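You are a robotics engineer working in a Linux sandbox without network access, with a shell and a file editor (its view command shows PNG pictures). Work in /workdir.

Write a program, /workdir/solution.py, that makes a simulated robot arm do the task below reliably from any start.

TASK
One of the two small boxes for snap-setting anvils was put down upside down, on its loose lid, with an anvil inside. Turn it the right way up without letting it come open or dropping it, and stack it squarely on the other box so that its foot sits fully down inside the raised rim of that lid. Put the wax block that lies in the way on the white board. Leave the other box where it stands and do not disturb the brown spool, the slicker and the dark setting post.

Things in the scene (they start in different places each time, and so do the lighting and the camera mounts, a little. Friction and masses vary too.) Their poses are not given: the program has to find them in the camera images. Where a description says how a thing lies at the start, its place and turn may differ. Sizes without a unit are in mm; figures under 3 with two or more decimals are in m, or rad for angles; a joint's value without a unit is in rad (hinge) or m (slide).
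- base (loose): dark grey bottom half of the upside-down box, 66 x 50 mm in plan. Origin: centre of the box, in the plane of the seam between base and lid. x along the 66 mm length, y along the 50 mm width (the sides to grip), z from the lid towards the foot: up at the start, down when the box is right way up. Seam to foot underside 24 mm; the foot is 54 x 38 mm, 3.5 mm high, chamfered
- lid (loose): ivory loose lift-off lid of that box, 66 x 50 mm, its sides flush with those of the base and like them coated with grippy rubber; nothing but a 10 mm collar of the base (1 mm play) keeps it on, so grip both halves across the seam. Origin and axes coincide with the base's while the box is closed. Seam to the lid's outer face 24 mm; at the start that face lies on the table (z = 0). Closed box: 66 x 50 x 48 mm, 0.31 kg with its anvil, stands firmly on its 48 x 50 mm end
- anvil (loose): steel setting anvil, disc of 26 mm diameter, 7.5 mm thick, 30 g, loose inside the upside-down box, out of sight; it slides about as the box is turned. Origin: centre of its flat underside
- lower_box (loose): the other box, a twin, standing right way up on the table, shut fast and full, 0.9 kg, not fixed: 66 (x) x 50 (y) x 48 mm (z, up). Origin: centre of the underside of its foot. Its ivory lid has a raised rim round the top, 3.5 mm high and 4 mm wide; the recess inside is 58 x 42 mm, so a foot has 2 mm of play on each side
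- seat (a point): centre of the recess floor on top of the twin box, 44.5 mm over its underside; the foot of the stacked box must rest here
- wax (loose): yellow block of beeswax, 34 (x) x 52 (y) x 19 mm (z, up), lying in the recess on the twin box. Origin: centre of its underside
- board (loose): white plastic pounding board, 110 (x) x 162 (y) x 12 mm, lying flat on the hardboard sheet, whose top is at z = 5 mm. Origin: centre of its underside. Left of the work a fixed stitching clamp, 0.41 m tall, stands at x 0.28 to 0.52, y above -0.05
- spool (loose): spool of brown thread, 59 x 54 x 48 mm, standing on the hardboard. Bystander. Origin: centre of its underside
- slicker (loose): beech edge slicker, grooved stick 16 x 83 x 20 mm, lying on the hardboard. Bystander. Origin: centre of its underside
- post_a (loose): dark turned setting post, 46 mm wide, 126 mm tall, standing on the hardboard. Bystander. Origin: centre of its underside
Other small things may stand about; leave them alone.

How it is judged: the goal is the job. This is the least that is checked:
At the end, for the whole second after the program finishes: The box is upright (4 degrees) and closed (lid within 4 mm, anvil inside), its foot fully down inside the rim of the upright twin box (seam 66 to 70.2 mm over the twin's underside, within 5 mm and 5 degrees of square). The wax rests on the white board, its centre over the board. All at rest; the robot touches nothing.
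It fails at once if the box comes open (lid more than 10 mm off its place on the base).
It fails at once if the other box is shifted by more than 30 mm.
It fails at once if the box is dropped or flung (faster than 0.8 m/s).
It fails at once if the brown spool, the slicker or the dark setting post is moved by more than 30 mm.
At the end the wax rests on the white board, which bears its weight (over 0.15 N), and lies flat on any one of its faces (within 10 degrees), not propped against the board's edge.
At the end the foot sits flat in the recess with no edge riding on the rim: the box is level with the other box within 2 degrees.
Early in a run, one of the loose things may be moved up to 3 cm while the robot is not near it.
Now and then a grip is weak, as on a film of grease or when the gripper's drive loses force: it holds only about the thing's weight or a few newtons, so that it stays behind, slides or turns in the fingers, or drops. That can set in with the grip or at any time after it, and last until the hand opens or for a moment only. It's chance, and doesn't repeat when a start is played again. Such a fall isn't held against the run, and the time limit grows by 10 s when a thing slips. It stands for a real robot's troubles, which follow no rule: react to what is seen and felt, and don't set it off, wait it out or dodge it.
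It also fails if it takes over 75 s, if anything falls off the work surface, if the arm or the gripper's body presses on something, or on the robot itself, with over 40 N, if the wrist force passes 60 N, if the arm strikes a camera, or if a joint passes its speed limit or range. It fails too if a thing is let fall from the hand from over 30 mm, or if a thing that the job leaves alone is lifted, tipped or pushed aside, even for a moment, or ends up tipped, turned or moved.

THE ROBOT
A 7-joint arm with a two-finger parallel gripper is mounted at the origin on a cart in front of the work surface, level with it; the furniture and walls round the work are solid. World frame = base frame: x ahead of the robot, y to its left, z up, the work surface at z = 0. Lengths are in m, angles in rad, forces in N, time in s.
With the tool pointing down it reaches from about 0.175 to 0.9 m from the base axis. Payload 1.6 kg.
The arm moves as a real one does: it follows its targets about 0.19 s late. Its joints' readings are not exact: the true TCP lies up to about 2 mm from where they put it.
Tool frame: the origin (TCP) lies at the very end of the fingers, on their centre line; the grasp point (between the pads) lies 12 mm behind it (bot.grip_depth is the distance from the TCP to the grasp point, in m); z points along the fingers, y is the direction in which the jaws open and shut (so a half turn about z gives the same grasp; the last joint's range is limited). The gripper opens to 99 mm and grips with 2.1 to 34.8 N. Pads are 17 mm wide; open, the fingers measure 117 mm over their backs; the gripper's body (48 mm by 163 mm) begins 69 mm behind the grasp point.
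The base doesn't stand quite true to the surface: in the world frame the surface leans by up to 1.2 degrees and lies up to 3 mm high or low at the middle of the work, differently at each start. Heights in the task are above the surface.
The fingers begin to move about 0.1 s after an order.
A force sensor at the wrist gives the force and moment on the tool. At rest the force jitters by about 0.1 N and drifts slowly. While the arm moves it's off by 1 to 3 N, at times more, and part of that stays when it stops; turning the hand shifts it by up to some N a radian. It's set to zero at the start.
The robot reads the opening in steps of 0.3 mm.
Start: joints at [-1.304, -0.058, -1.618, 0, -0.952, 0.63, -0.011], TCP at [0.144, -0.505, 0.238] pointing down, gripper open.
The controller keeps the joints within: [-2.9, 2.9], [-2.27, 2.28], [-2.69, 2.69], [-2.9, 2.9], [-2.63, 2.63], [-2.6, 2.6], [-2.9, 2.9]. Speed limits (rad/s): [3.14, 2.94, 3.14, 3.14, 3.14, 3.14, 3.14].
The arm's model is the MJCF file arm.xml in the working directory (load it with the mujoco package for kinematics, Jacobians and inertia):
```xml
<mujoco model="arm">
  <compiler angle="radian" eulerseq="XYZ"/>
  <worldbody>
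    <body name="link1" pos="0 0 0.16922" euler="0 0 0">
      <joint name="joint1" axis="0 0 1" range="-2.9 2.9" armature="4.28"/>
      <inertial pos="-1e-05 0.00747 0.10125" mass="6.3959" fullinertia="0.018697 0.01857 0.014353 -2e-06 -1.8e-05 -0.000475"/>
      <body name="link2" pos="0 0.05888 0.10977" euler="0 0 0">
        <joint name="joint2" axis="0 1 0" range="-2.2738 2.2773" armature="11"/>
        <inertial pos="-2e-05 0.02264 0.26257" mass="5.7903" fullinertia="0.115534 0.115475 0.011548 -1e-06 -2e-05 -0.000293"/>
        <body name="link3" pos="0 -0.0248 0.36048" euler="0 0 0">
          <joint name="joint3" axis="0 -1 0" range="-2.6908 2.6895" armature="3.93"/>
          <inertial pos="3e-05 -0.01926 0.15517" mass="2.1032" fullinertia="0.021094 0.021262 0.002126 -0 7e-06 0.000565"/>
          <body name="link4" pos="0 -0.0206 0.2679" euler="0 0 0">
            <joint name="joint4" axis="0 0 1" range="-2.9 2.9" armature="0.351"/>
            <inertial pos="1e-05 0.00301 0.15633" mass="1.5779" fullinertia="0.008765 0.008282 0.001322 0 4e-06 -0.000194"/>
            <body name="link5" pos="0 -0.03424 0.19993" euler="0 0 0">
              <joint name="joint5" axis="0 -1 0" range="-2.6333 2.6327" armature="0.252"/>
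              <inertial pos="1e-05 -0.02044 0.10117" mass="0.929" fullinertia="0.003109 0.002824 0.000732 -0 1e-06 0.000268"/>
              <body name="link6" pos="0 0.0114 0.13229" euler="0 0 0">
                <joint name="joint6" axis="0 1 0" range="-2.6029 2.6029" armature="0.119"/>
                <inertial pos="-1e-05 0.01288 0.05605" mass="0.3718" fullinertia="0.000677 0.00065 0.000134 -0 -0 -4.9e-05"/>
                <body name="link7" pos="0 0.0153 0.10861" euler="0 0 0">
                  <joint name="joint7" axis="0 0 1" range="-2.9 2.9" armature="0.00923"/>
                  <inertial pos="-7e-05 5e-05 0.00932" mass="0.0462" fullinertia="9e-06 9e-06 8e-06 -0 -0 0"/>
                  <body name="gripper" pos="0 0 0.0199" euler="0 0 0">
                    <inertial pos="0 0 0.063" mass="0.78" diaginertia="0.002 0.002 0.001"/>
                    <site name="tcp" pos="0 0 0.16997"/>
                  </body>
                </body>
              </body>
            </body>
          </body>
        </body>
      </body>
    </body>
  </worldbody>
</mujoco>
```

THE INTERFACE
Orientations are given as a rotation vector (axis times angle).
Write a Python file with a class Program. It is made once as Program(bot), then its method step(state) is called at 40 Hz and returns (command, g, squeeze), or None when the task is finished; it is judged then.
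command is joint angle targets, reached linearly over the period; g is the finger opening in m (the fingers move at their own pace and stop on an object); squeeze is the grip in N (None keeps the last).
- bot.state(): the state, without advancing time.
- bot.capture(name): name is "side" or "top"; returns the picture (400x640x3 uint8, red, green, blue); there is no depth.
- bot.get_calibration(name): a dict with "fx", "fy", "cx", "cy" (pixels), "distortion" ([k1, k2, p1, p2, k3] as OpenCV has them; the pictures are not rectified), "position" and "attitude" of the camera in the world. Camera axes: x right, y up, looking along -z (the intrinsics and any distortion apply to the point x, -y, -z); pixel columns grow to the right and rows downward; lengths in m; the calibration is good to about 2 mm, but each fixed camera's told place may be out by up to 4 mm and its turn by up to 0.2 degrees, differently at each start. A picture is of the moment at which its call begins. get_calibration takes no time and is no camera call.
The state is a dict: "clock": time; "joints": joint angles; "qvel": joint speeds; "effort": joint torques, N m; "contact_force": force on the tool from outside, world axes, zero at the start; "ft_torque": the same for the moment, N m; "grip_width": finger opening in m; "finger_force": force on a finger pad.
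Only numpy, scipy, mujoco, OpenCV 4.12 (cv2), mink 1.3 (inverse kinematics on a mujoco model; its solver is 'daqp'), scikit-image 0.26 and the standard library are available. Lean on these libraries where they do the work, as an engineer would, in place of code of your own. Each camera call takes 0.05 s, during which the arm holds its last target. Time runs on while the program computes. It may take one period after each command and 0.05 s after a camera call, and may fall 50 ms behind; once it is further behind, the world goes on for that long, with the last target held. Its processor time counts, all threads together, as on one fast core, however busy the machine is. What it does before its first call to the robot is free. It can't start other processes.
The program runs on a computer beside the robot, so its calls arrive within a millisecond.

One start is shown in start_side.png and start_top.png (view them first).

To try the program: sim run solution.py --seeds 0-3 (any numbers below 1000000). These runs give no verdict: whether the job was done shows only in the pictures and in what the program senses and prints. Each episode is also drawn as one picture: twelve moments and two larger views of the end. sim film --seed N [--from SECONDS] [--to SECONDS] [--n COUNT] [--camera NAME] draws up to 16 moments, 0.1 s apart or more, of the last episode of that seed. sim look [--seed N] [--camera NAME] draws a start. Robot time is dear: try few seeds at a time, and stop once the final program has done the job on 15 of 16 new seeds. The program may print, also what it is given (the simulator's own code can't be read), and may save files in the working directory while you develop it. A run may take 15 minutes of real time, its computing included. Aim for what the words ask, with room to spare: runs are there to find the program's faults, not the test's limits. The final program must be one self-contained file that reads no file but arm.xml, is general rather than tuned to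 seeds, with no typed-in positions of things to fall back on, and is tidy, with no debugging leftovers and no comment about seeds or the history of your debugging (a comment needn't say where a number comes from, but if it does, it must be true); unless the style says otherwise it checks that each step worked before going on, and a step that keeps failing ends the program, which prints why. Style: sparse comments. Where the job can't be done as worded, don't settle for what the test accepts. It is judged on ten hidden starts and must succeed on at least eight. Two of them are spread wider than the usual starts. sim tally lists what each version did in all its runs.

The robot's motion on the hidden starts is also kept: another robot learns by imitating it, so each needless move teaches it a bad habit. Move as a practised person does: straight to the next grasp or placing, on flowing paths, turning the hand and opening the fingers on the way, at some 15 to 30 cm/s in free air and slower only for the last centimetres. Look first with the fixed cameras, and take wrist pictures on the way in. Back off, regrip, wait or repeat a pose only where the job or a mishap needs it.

View /workdir/start_side.png

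View /workdir/start_top.png

```bash
cd /workdir; ls -la; sim --help; nproc; python -V; cat arm.xml | head -5
```

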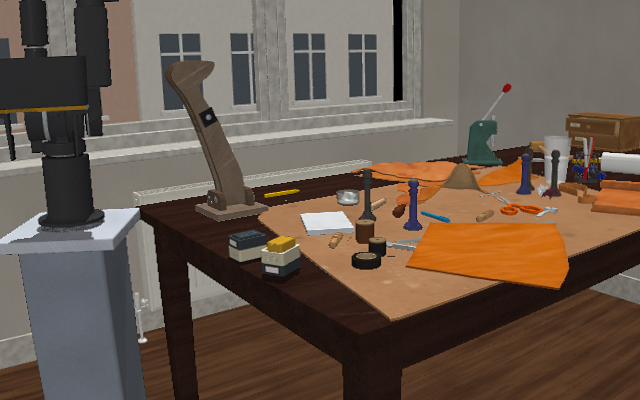

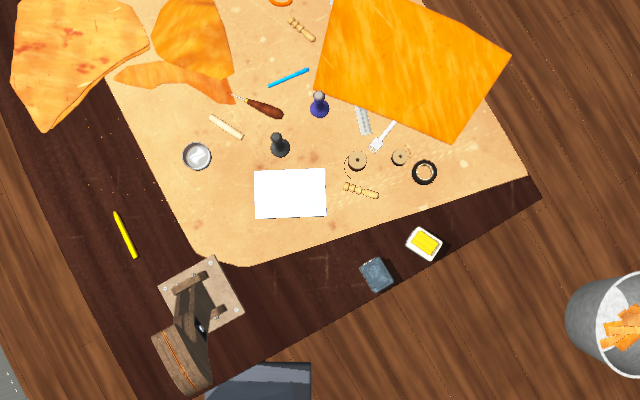

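```text
total 700
drwxr-xr-x  3 agent agent   4096 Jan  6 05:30 .
drwxr-xr-x 23 root  root    4096 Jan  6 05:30 ..
-rw-r--r--  1 agent agent   2408 Jan  1  1970 arm.xml
drwxr-xr-x  2 agent agent   4096 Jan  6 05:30 pics
-rw-r--r--  1 agent agent 349228 Jan  1  1970 start_side.png
-rw-r--r--  1 agent agent 347263 Jan  1  1970 start_top.png
usage: sim [-h] {run,look,film,tally} ...

positional arguments:
  {run,look,film,tally}

options:
  -h, --help            show this help message and exit
4
Python 3.13.15
<mujoco model="arm">
  <compiler angle="radian" eulerseq="XYZ"/>
  <worldbody>
    <body name="link1" pos="0 0 0.16922" euler="0 0 0">
      <joint name="joint1" axis="0 0 1" range="-2.9 2.9" armature="4.28"/>
```

```bash
cd /workdir; for c in run look film tally; do sim $c --help; done; ls pics; python -c "
import cv2
for n,(x,y) in dict(side=(200,190),top=(330,200)).items():
    im=cv2.imread(f'start_{n}.png'); cv2.imwrite(f'/tmp/z_{n}.png',cv2.resize(im[y:y+110,x:x+150],None,fx=7,fy=7,interpolation=cv2.INTER_NEAREST))
"
```

View /tmp/z_side.png

View /tmp/z_top.png

```text
usage: sim run [-h] [--seeds SEEDS] [--film] program

positional arguments:
  program

options:
  -h, --help     show this help message and exit
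  --seeds SEEDS
  --film
usage: sim look [-h] [--seed SEED] [--camera CAMERA]

options:
  -h, --help       show this help message and exit
  --seed SEED
  --camera CAMERA
usage: sim film [-h] [--seed SEED] [--from START] [--to STOP] [--n N]
                [--camera CAMERA]

options:
  -h, --help       show this help message and exit
  --seed SEED
  --from START
  --to STOP
  --n N
  --camera CAMERA
usage: sim tally [-h] [program]

positional arguments:
  program

options:
  -h, --help  show this help message and exit
```

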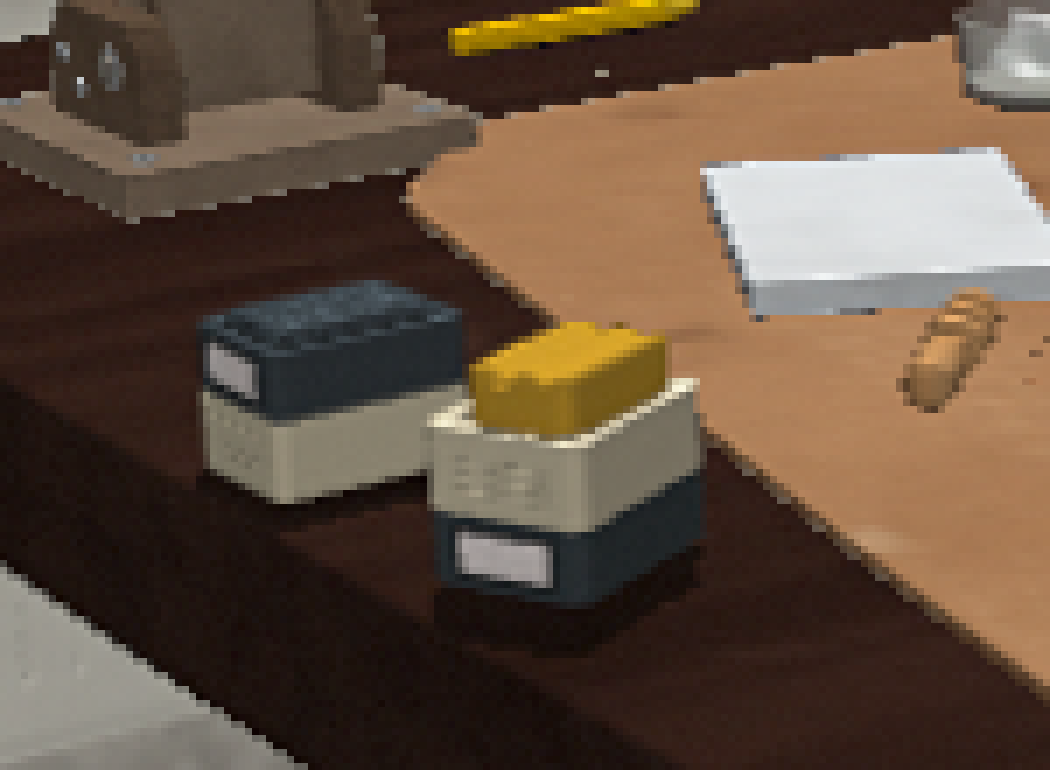

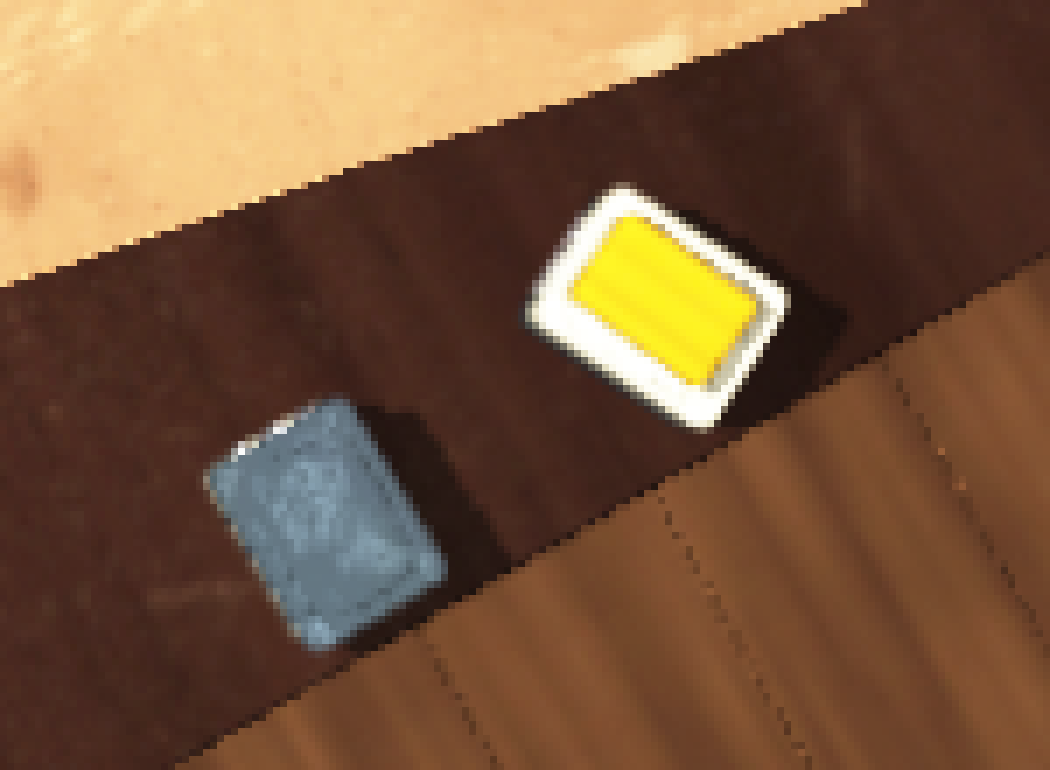

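```bash
cd /workdir; mkdir -p dev; cat > dev/grab.py <<'E'
import pickle, os, glob, numpy as np
class Program:
    def __init__(s,bot):
        s.bot=bot
        d={n:(bot.capture(n),bot.get_calibration(n)) for n in('top','side')}
        d['state']=bot.state()
        k=len(glob.glob('/workdir/dev/start_*.pkl'))
        pickle.dump(d,open(f'/workdir/dev/start_{os.getpid()}_{k}.pkl','wb'))
        print(os.getpid(),k,d['top'][1],d['side'][1],d['state'],bot.grip_depth,[a for a in dir(bot) if a[0]!='_'])
    def step(s,st): return None
E
time sim run dev/grab.py --seeds 0-1; ls dev pics
```

```text
seed 0: ran (1.4 s)
  peaks (forces smoothed over 0.04 s; joint_speed as a share of its limit): {'wrist_N': 0.04, 'joint_speed': 0.0}
  printed:
    937 0 {'fx': 603.0993450835003, 'fy': 603.0993450835003, 'cx': 323.55850089048454, 'cy': 193.53573301265425, 'distortion': array([-0.22872391,  0.        ,  0.        ,  0.        ,  0.        ]), 'position': array([ 0.51019553, -0.22480362,  1.36657656]), 'attitude': array([ 0.09909992, -0.0845759 , -1.56529089])} {'fx': 587.4775880158121, 'fy': 587.4775880158121, 'cx': 320.9554778082544, 'cy': 209.451381283439, 'distortion': array([-0.13483936,  0.        ,  0.        ,  0.        ,  0.        ]), 'position': array([ 0.52809838, -1.50659468,  0.36335187]), 'attitude': array([ 1.34087455, -0.04735146, -0.09889701])} {'clock': 0.1, 'joints': array([-1.30429595e+00, -5.72466546e-02, -1.61771869e+00,  4.29307422e-05,
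           -9.51984944e-01,  6.29833398e-01, -1.13111195e-02]), 'qvel': array([ 7.63743246e-05,  5.06324684e-04, -9.50176263e-04,  1.23340622e-03,
            8.13580738e-04,  6.02625173e-05,  2.98016121e-04]), 'effort': array([-9.18086515e-02, -1.87830553e+01,  2.24027694e+01, -5.70360694e-01,
            1.54743332e+00, -2.32596254e-02,  9.24902278e-03]), 'contact_force': array([-0.01534392, -0.05091763,  0.05633668]), 'ft_torque': array([-5.63335893e-03, -5.31818140e-03,  7.88285667e-06]), 'finger_force': 0.0, 'grip_width': 0.098969} 0.0115 ['Unreachable', 'capture', 'get_calibration', 'grip_depth', 'state']
seed 1: ran (1.4 s)
  peaks (forces smoothed over 0.04 s; joint_speed as a share of its limit): {'wrist_N': 0.01, 'joint_speed': 0.0}
  printed:
    938 1 {'fx': 603.0993450835003, 'fy': 603.0993450835003, 'cx': 323.55850089048454, 'cy': 193.53573301265425, 'distortion': array([-0.22872391,  0.        ,  0.        ,  0.        ,  0.        ]), 'position': array([ 0.5345255 , -0.21954574,  1.36286465]), 'attitude': array([ 0.05331817, -0.06644196, -1.58885832])} {'fx': 587.4775880158121, 'fy': 587.4775880158121, 'cx': 320.9554778082544, 'cy': 209.451381283439, 'distortion': array([-0.13483936,  0.        ,  0.        ,  0.        ,  0.        ]), 'position': array([ 0.5521202 , -1.49683304,  0.40080318]), 'attitude': array([ 1.29473578, -0.0313268 , -0.08937481])} {'clock': 0.1, 'joints': array([-1.30430415e+00, -5.72167987e-02, -1.61771287e+00,  8.34913133e-05,
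           -9.51951857e-01,  6.29766086e-01, -1.12882494e-02]), 'qvel': array([-9.89112599e-04, -7.98297418e-04,  5.38935023e-04,  4.50675524e-04,
           -1.82686923e-03,  2.79257276e-05,  1.43260184e-03]), 'effort': array([ 3.07213231e-01, -1.90182944e+01,  2.23757963e+01, -4.90900724e-01,
            1.50468680e+00, -1.04484303e-02, -6.39548933e-03]), 'contact_force': array([ 0.0813194 , -0.00484942,  0.00479906]), 'ft_torque': array([ 0.00883038,  0.00534633, -0.00308162]), 'finger_force': 0.0, 'grip_width': 0.098969} 0.0115 ['Unreachable', 'capture', 'get_calibration', 'grip_depth', 'state']
2 run
dev:
grab.py
start_937_0.pkl
start_938_1.pkl

pics:

real	0m4.494s
user	0m0.018s
sys	0m0.007s
```

```bash
cd /workdir; rm dev/*.pkl; sed -i 's/_{os.getpid()}_{k}/_{k}/; /print(/d' dev/grab.py; sim run dev/grab.py --seeds 0-23 | grep -c ran; ls dev; python -c "
import pickle,cv2,numpy as np
D=[pickle.load(open(f'dev/start_{k}.pkl','rb')) for k in range(24)]
for d in D: print(d['top'][1]['position'].round(3))
t=[d['top'][0][110:380,180:560,::-1] for d in D]
cv2.imwrite('/tmp/t.png',np.vstack([np.hstack(t[i*4:i*4+4]) for i in range(6)]))
t=[d['side'][0][130:360,130:510,::-1] for d in D]
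cv2.imwrite('/tmp/s.png',np.vstack([np.hstack(t[i*4:i*4+4]) for i in range(6)]))
"
```

View /tmp/t.png

View /tmp/s.png

```text
24
grab.py
start_0.pkl
start_1.pkl
start_10.pkl
start_11.pkl
start_12.pkl
start_13.pkl
start_14.pkl
start_15.pkl
start_16.pkl
start_17.pkl
start_18.pkl
start_19.pkl
start_2.pkl
start_20.pkl
start_21.pkl
start_22.pkl
start_23.pkl
start_3.pkl
start_4.pkl
start_5.pkl
start_6.pkl
start_7.pkl
start_8.pkl
start_9.pkl
[ 0.51  -0.225  1.367]
[ 0.535 -0.22   1.363]
[ 0.485 -0.236  1.377]
[ 0.492 -0.247  1.386]
[ 0.488 -0.246  1.387]
[ 0.53  -0.218  1.363]
[ 0.516 -0.246  1.392]
[ 0.501 -0.233  1.357]
[ 0.502 -0.218  1.385]
[ 0.496 -0.212  1.378]
[ 0.519 -0.235  1.394]
[ 0.479 -0.215  1.354]
[ 0.475 -0.217  1.389]
[ 0.527 -0.244  1.367]
[ 0.475 -0.218  1.356]
[ 0.491 -0.215  1.392]
[ 0.503 -0.236  1.356]
[ 0.485 -0.258  1.353]
[ 0.458 -0.238  1.384]
[ 0.535 -0.22   1.397]
[ 0.501 -0.198  1.382]
[ 0.476 -0.246  1.385]
[ 0.526 -0.221  1.393]
[ 0.485 -0.205  1.389]
```

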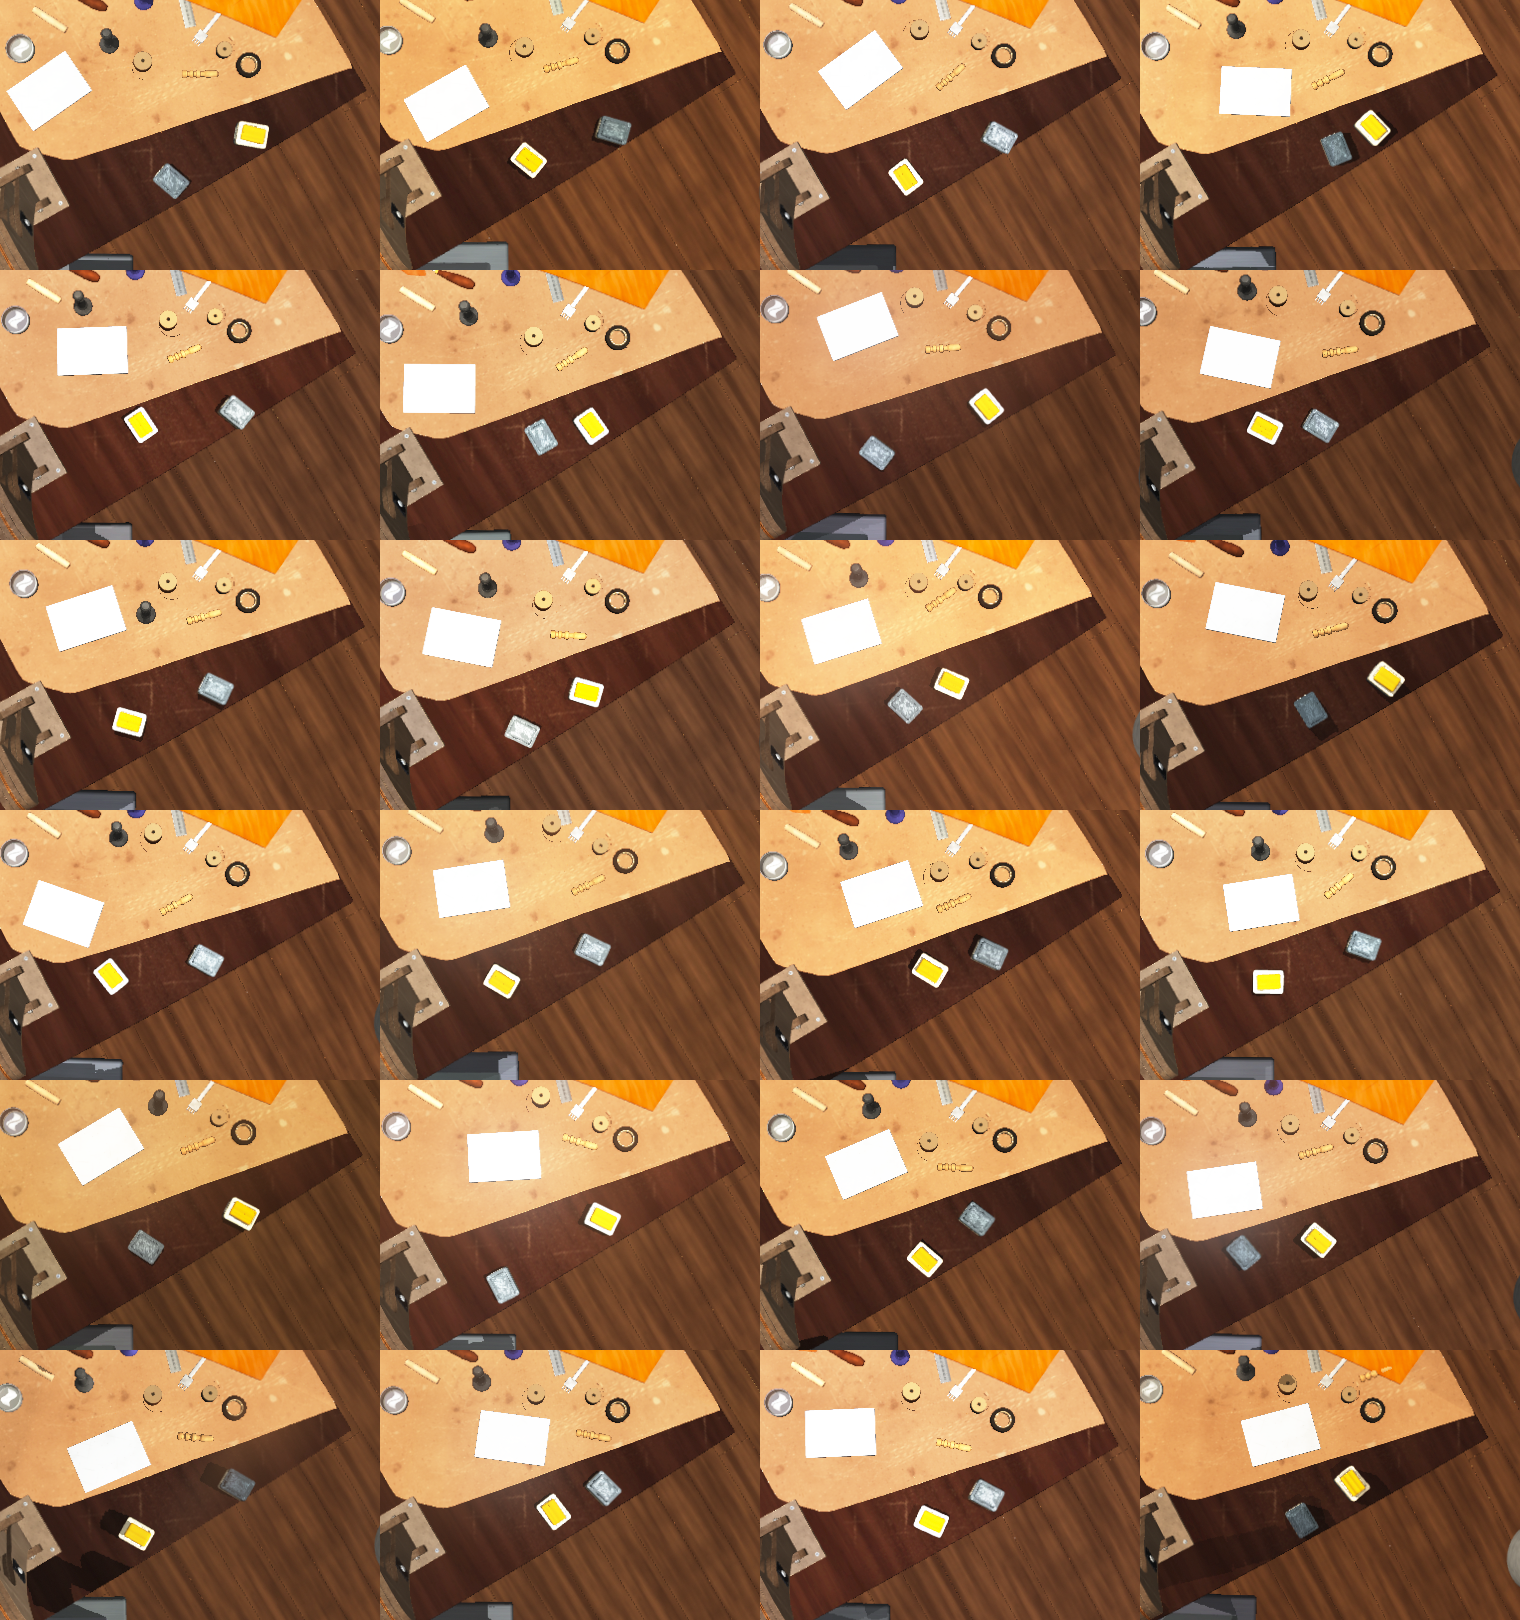

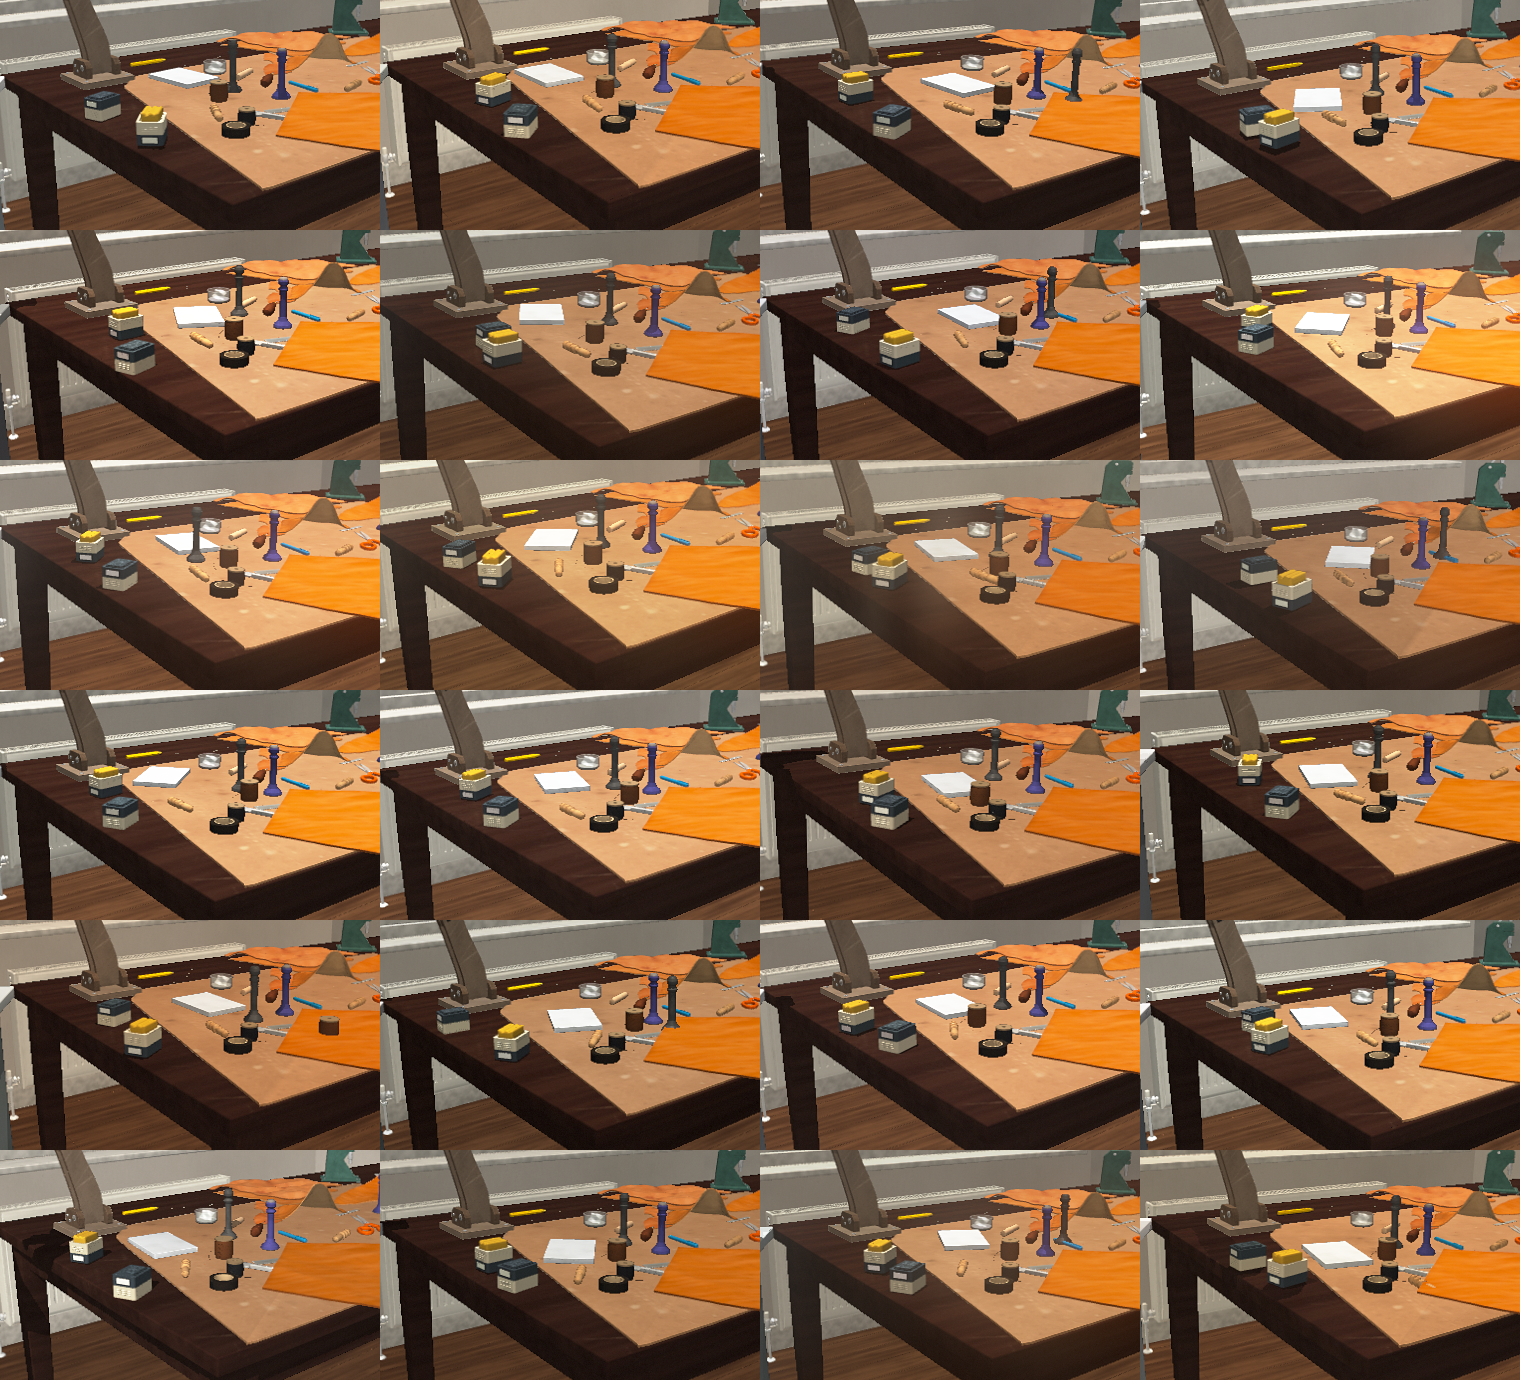

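```bash
cd /workdir; cat > dev/lay.py <<'E'
import pickle,cv2,numpy as np
from scipy.spatial.transform import Rotation as Ro
def back(c,uv,z):
    K=np.array([[c['fx'],0,c['cx']],[0,c['fy'],c['cy']],[0,0,1]])
    n=cv2.undistortPoints(np.array(uv,float).reshape(-1,1,2),K,c['distortion']).reshape(-1,2)
    d=np.c_[n[:,0],-n[:,1],-np.ones(len(n))]@Ro.from_rotvec(c['attitude']).as_matrix().T
    return c['position']+d*((z-c['position'][2])/d[:,2:])
for k in range(24):
    d=pickle.load(open(f'dev/start_{k}.pkl','rb')); im,c=d['top']; f=im.astype(int)
    R,G,B=f[...,0],f[...,1],f[...,2]
    out=[]
    for nm,m,z,a in(('box',(B>R-3)&(B<250),.048,(400,1000)),('wax',(G>.72*R)&(B<.35*G)&(R>150),.0635,(250,520)),('board',B>225,.017,(2800,4500))):
        n,l,s,ce=cv2.connectedComponentsWithStats(cv2.morphologyEx(m.astype('u1'),cv2.MORPH_CLOSE,np.ones((3,3))))
        for i in range(1,n):
            if a[0]<s[i,4]<a[1]:
                y,x=np.nonzero(l==i); P=back(c,np.c_[x,y],z)[:,:2]
                (cx,cy),(w,h),an=cv2.minAreaRect((P*1000).astype('f4'))
                if w<h:w,h,an=h,w,an+90
                out.append(f'{nm} {cx:.0f},{cy:.0f} {w:.0f}x{h:.0f} {an%180:.0f}')
    print(k,' | '.join(out))
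    if k in (0,1,2):
        print(back(c,[(542,198),(130,400),(245,266),(528,176),(310,363),(214,255),(244,315)],0).round(3)[:,:2].tolist())
d=pickle.load(open(f'dev/start_0.pkl','rb'));print(d['top'][0][244,410:455].T)
im=cv2.imread('start_side.png'); cv2.imwrite('/tmp/a.png',cv2.resize(im[:260,:160],None,fx=4,fy=4,interpolation=cv2.INTER_CUBIC))
E
python dev/lay.py; sim look --seed 0 --camera foo; ls pics
```

```text
0 box 453,-273 67x50 49 | wax 565,223 117x13 28 | wax 554,-450 51x32 76 | board 653,3 163x111 125
[[0.662, -0.725], [0.186, 0.237], [0.505, -0.034], [0.714, -0.692], [0.287, -0.183], [0.529, 0.038], [0.394, -0.033]]
1 box 529,-427 67x50 73 | wax 560,224 115x11 28 | wax 470,-239 49x32 52 | board 597,-56 161x110 119
[[0.618, -0.744], [0.164, 0.229], [0.477, -0.051], [0.671, -0.712], [0.255, -0.194], [0.503, 0.019], [0.366, -0.047]]
2 box 522,-434 66x51 60 | wax 559,216 116x12 28 | wax 440,-224 49x32 33 | board 683,-124 161x110 126
[[0.633, -0.739], [0.169, 0.237], [0.486, -0.041], [0.686, -0.707], [0.264, -0.188], [0.512, 0.031], [0.374, -0.038]]
3 box 499,-337 66x51 20 | wax 545,-420 50x33 43 | board 637,-159 162x110 86
4 box 520,-432 66x50 49 | wax 497,-218 49x31 33 | board 669,-108 162x109 91
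5 box 489,-266 67x50 29 | wax 560,221 114x12 27 | wax 512,-375 49x32 34 | board 603,-41 160x108 89
6 box 423,-179 67x51 55 | wax 530,-419 50x32 42 | board 710,-124 161x110 113
7 box 484,-325 66x50 58 | wax 562,223 117x12 28 | wax 482,-203 50x32 61 | board 640,-150 162x109 77
8 box 512,-371 68x51 64 | wax 566,221 115x13 28 | wax 439,-179 49x32 74 | board 671,-75 161x109 109
9 box 421,-223 65x49 63 | wax 503,-366 50x32 74 | board 636,-91 162x110 78
10 box 466,-243 65x48 46 | wax 515,-347 49x32 63 | board 640,-101 162x110 106
11 box 481,-282 66x50 31 | wax 547,-445 50x33 55 | board 698,-135 160x109 79
12 box 508,-373 66x51 63 | wax 561,222 114x13 28 | wax 470,-162 49x31 41 | board 608,-48 161x110 72
13 box 514,-367 66x50 63 | wax 565,221 116x13 28 | wax 448,-168 50x32 57 | board 657,-99 162x110 98
14 box 530,-405 66x51 62 | wax 497,-271 50x32 57 | board 672,-170 161x109 107
15 box 528,-401 67x51 71 | box 355,-889 168x71 158 | wax 559,217 115x14 29 | wax 450,-187 48x31 90 | board 629,-169 161x110 99
16 box 457,-222 65x48 55 | wax 525,-433 50x33 60 | board 682,-125 161x109 120
17 box 388,-171 66x50 26 | wax 558,223 116x12 29 | wax 528,-388 50x32 63 | board 673,-172 161x109 93
18 box 529,-373 65x51 52 | wax 441,-255 50x32 47 | board 658,-124 161x110 113
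19 box 475,-148 66x51 42 | wax 505,-314 50x32 51 | board 616,-99 163x110 100
20 box 611,-138 114x68 112 | box 532,-451 64x48 59 | wax 558,215 114x12 28 | wax 429,-225 50x32 58 | board 603,-164 161x109 112
21 box 532,-401 66x49 44 | wax 482,-288 49x32 34 | board 653,-199 161x109 81
22 box 535,-410 66x51 62 | wax 477,-287 49x32 65 | board 676,-76 162x110 93
23 box 456,-290 69x50 32 | wax 540,-400 51x33 38 | board 649,-239 161x109 106
[[ 61  61  61  63 139 135 182 251 255 255 248 250 254 254 254 254 254 254
  254 254 254 253 253 253 253 253 253 253 253 253 253 253 253 253 250 245
  254 250  55  54  53  52  52  52  52]
 [ 33  32  32  35 132 134 171 247 254 255 240 227 233 235 235 235 235 235
  234 233 233 232 232 231 230 230 231 230 230 230 229 230 230 229 216 228
  254 246  29  30  30  29  29  29  30]
 [ 26  25  24  27 113 117 140 228 248 251 205  66  25  25  28  26  28  30
   28  27  27  24  21  24  27  26  24  25  25  25  25  24  25  25  28 157
  245 226  23  23  22  21  21  21  21]]
refused: cameras: side, top
```

```bash
cd /workdir; cat > dev/exp1.py <<'E'
import pickle, numpy as np, mujoco, mink, time
from scipy.spatial.transform import Rotation as Ro
D=np.radians
class Program:
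    def __init__(s,bot):
        s.bot=bot; s.m=mujoco.MjModel.from_xml_path('arm.xml'); s.c=mink.Configuration(s.m)
        s.ft=mink.FrameTask('tcp','site',1,.3); s.pt=mink.PostureTask(s.m,np.array([0,0,0,0,1,1,0])*2e-3+1e-4)
        s.st=bot.state(); s.q=s.st['joints'].copy(); s.c.update(s.q); s.pt.set_target(s.q)
        T=s.c.get_transform_frame_to_world('tcp','site'); R=T.rotation().as_matrix()
        s.p=np.r_[T.translation()-R[:,2]*.0115,np.arctan2(-R[1,0],-R[0,0]),0]
        s.g=.099; s.f=20; s.log=[]; s.pics=[]; s.gen=s.run()
    def ik(s,p):
        R=Ro.from_euler('ZY',[p[3],p[4]+np.pi]).as_matrix()
        s.ft.set_target(mink.SE3.from_rotation_and_translation(mink.SO3.from_matrix(R),p[:3]+R[:,2]*.0115))
        for _ in range(2): s.c.integrate_inplace(mink.solve_ik(s.c,[s.ft,s.pt],1,'daqp',1e-4),1)
        s.q=s.c.q.copy(); s.p=p
    def go(s,p,T,w=.4,cap=0):
        a=s.p.copy(); p=np.array(p,float); t0=s.st['clock']; k=0
        while True:
            u=min(1,(s.st['clock']-t0+.025)/T); s.ik(a+(p-a)*(10*u**3-15*u**4+6*u**5)); yield
            k+=1
            if cap and k%cap==0: s.snap(['side'])
            if u>=1:break
        yield from s.wait(w)
    def wait(s,T):
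        for _ in range(int(T*40)): yield
    def snap(s,n=('top','side')):
        for c in n:
            st=s.bot.state(); s.pics.append((c,st,s.bot.capture(c),s.bot.get_calibration(c)))
        s.st=s.bot.state()
    def run(s):
        s.snap()
        x,y,a=.453,-.273,D(49-180); u=np.array([np.cos(a),np.sin(a)])
        s.g=.075
        yield from s.go([x,y,.11,a,D(-35)],2.); s.snap()
        yield from s.go([x,y,.024,a,D(-35)],1.2); s.snap()
        s.g=.03;s.f=34; yield from s.wait(1); s.snap()
        yield from s.go([x,y,.052,a,D(-35)],.8); s.snap()
        yield from s.go([x,y,.052,a,D(55)],1.8,cap=12); s.snap()
        yield from s.go([x,y,.043,a,D(55)],.5,w=.3)
        f0=s.st['contact_force'][2]
        while s.st['contact_force'][2]-f0<2 and s.p[2]>.02:
            s.ik(s.p-[0,0,.00025,0,0]); yield
        print('down',s.p,s.st['clock']); yield from s.wait(.5); s.snap()
        s.g=.07; yield from s.wait(.6)
        yield from s.go([x,y,.033,a,D(-35)],1.6); s.snap()
        s.g=.03; yield from s.wait(1); s.snap()
        yield from s.go([x,y,.055,a,D(-35)],.8)
        yield from s.go([x,y,.09,a,D(55)],1.8); s.snap()
        yield from s.go([x,y,.034,a,D(55)],1,w=.3)
        f0=s.st['contact_force'][2]
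        while s.st['contact_force'][2]-f0<2 and s.p[2]>.015:
            s.ik(s.p-[0,0,.00025,0,0]); yield
        print('down',s.p,s.st['clock']); s.g=.07; yield from s.wait(.6)
        yield from s.go([x+.05*u[0],y+.05*u[1],.12,a,D(55)],1); s.snap()
        pickle.dump((s.log,s.pics),open('/workdir/dev/exp1.pkl','wb'))
    def step(s,st):
        s.st=st
        try: next(s.gen)
        except StopIteration: return None
        s.log.append((st,s.q.copy(),s.p.copy(),s.g)); return s.q,s.g,s.f
E
sim run dev/exp1.py --seeds 0; ls pics
```

```text
seed 0: ran (23.37 s, 0.07 s of it while the program computed)
  peaks (forces smoothed over 0.04 s; joint_speed as a share of its limit): {'wrist_N': 8.93, 'joint_speed': 0.78}
  printed:
    down [ 0.453      -0.273       0.03775    -2.28638132  0.95993109] 10.375
    down [ 0.453      -0.273       0.031      -2.28638132  0.95993109] 19.875
seed 0 drawn, picture: /workdir/pics/film_27_0.png
1 run
film_27_0.png
```

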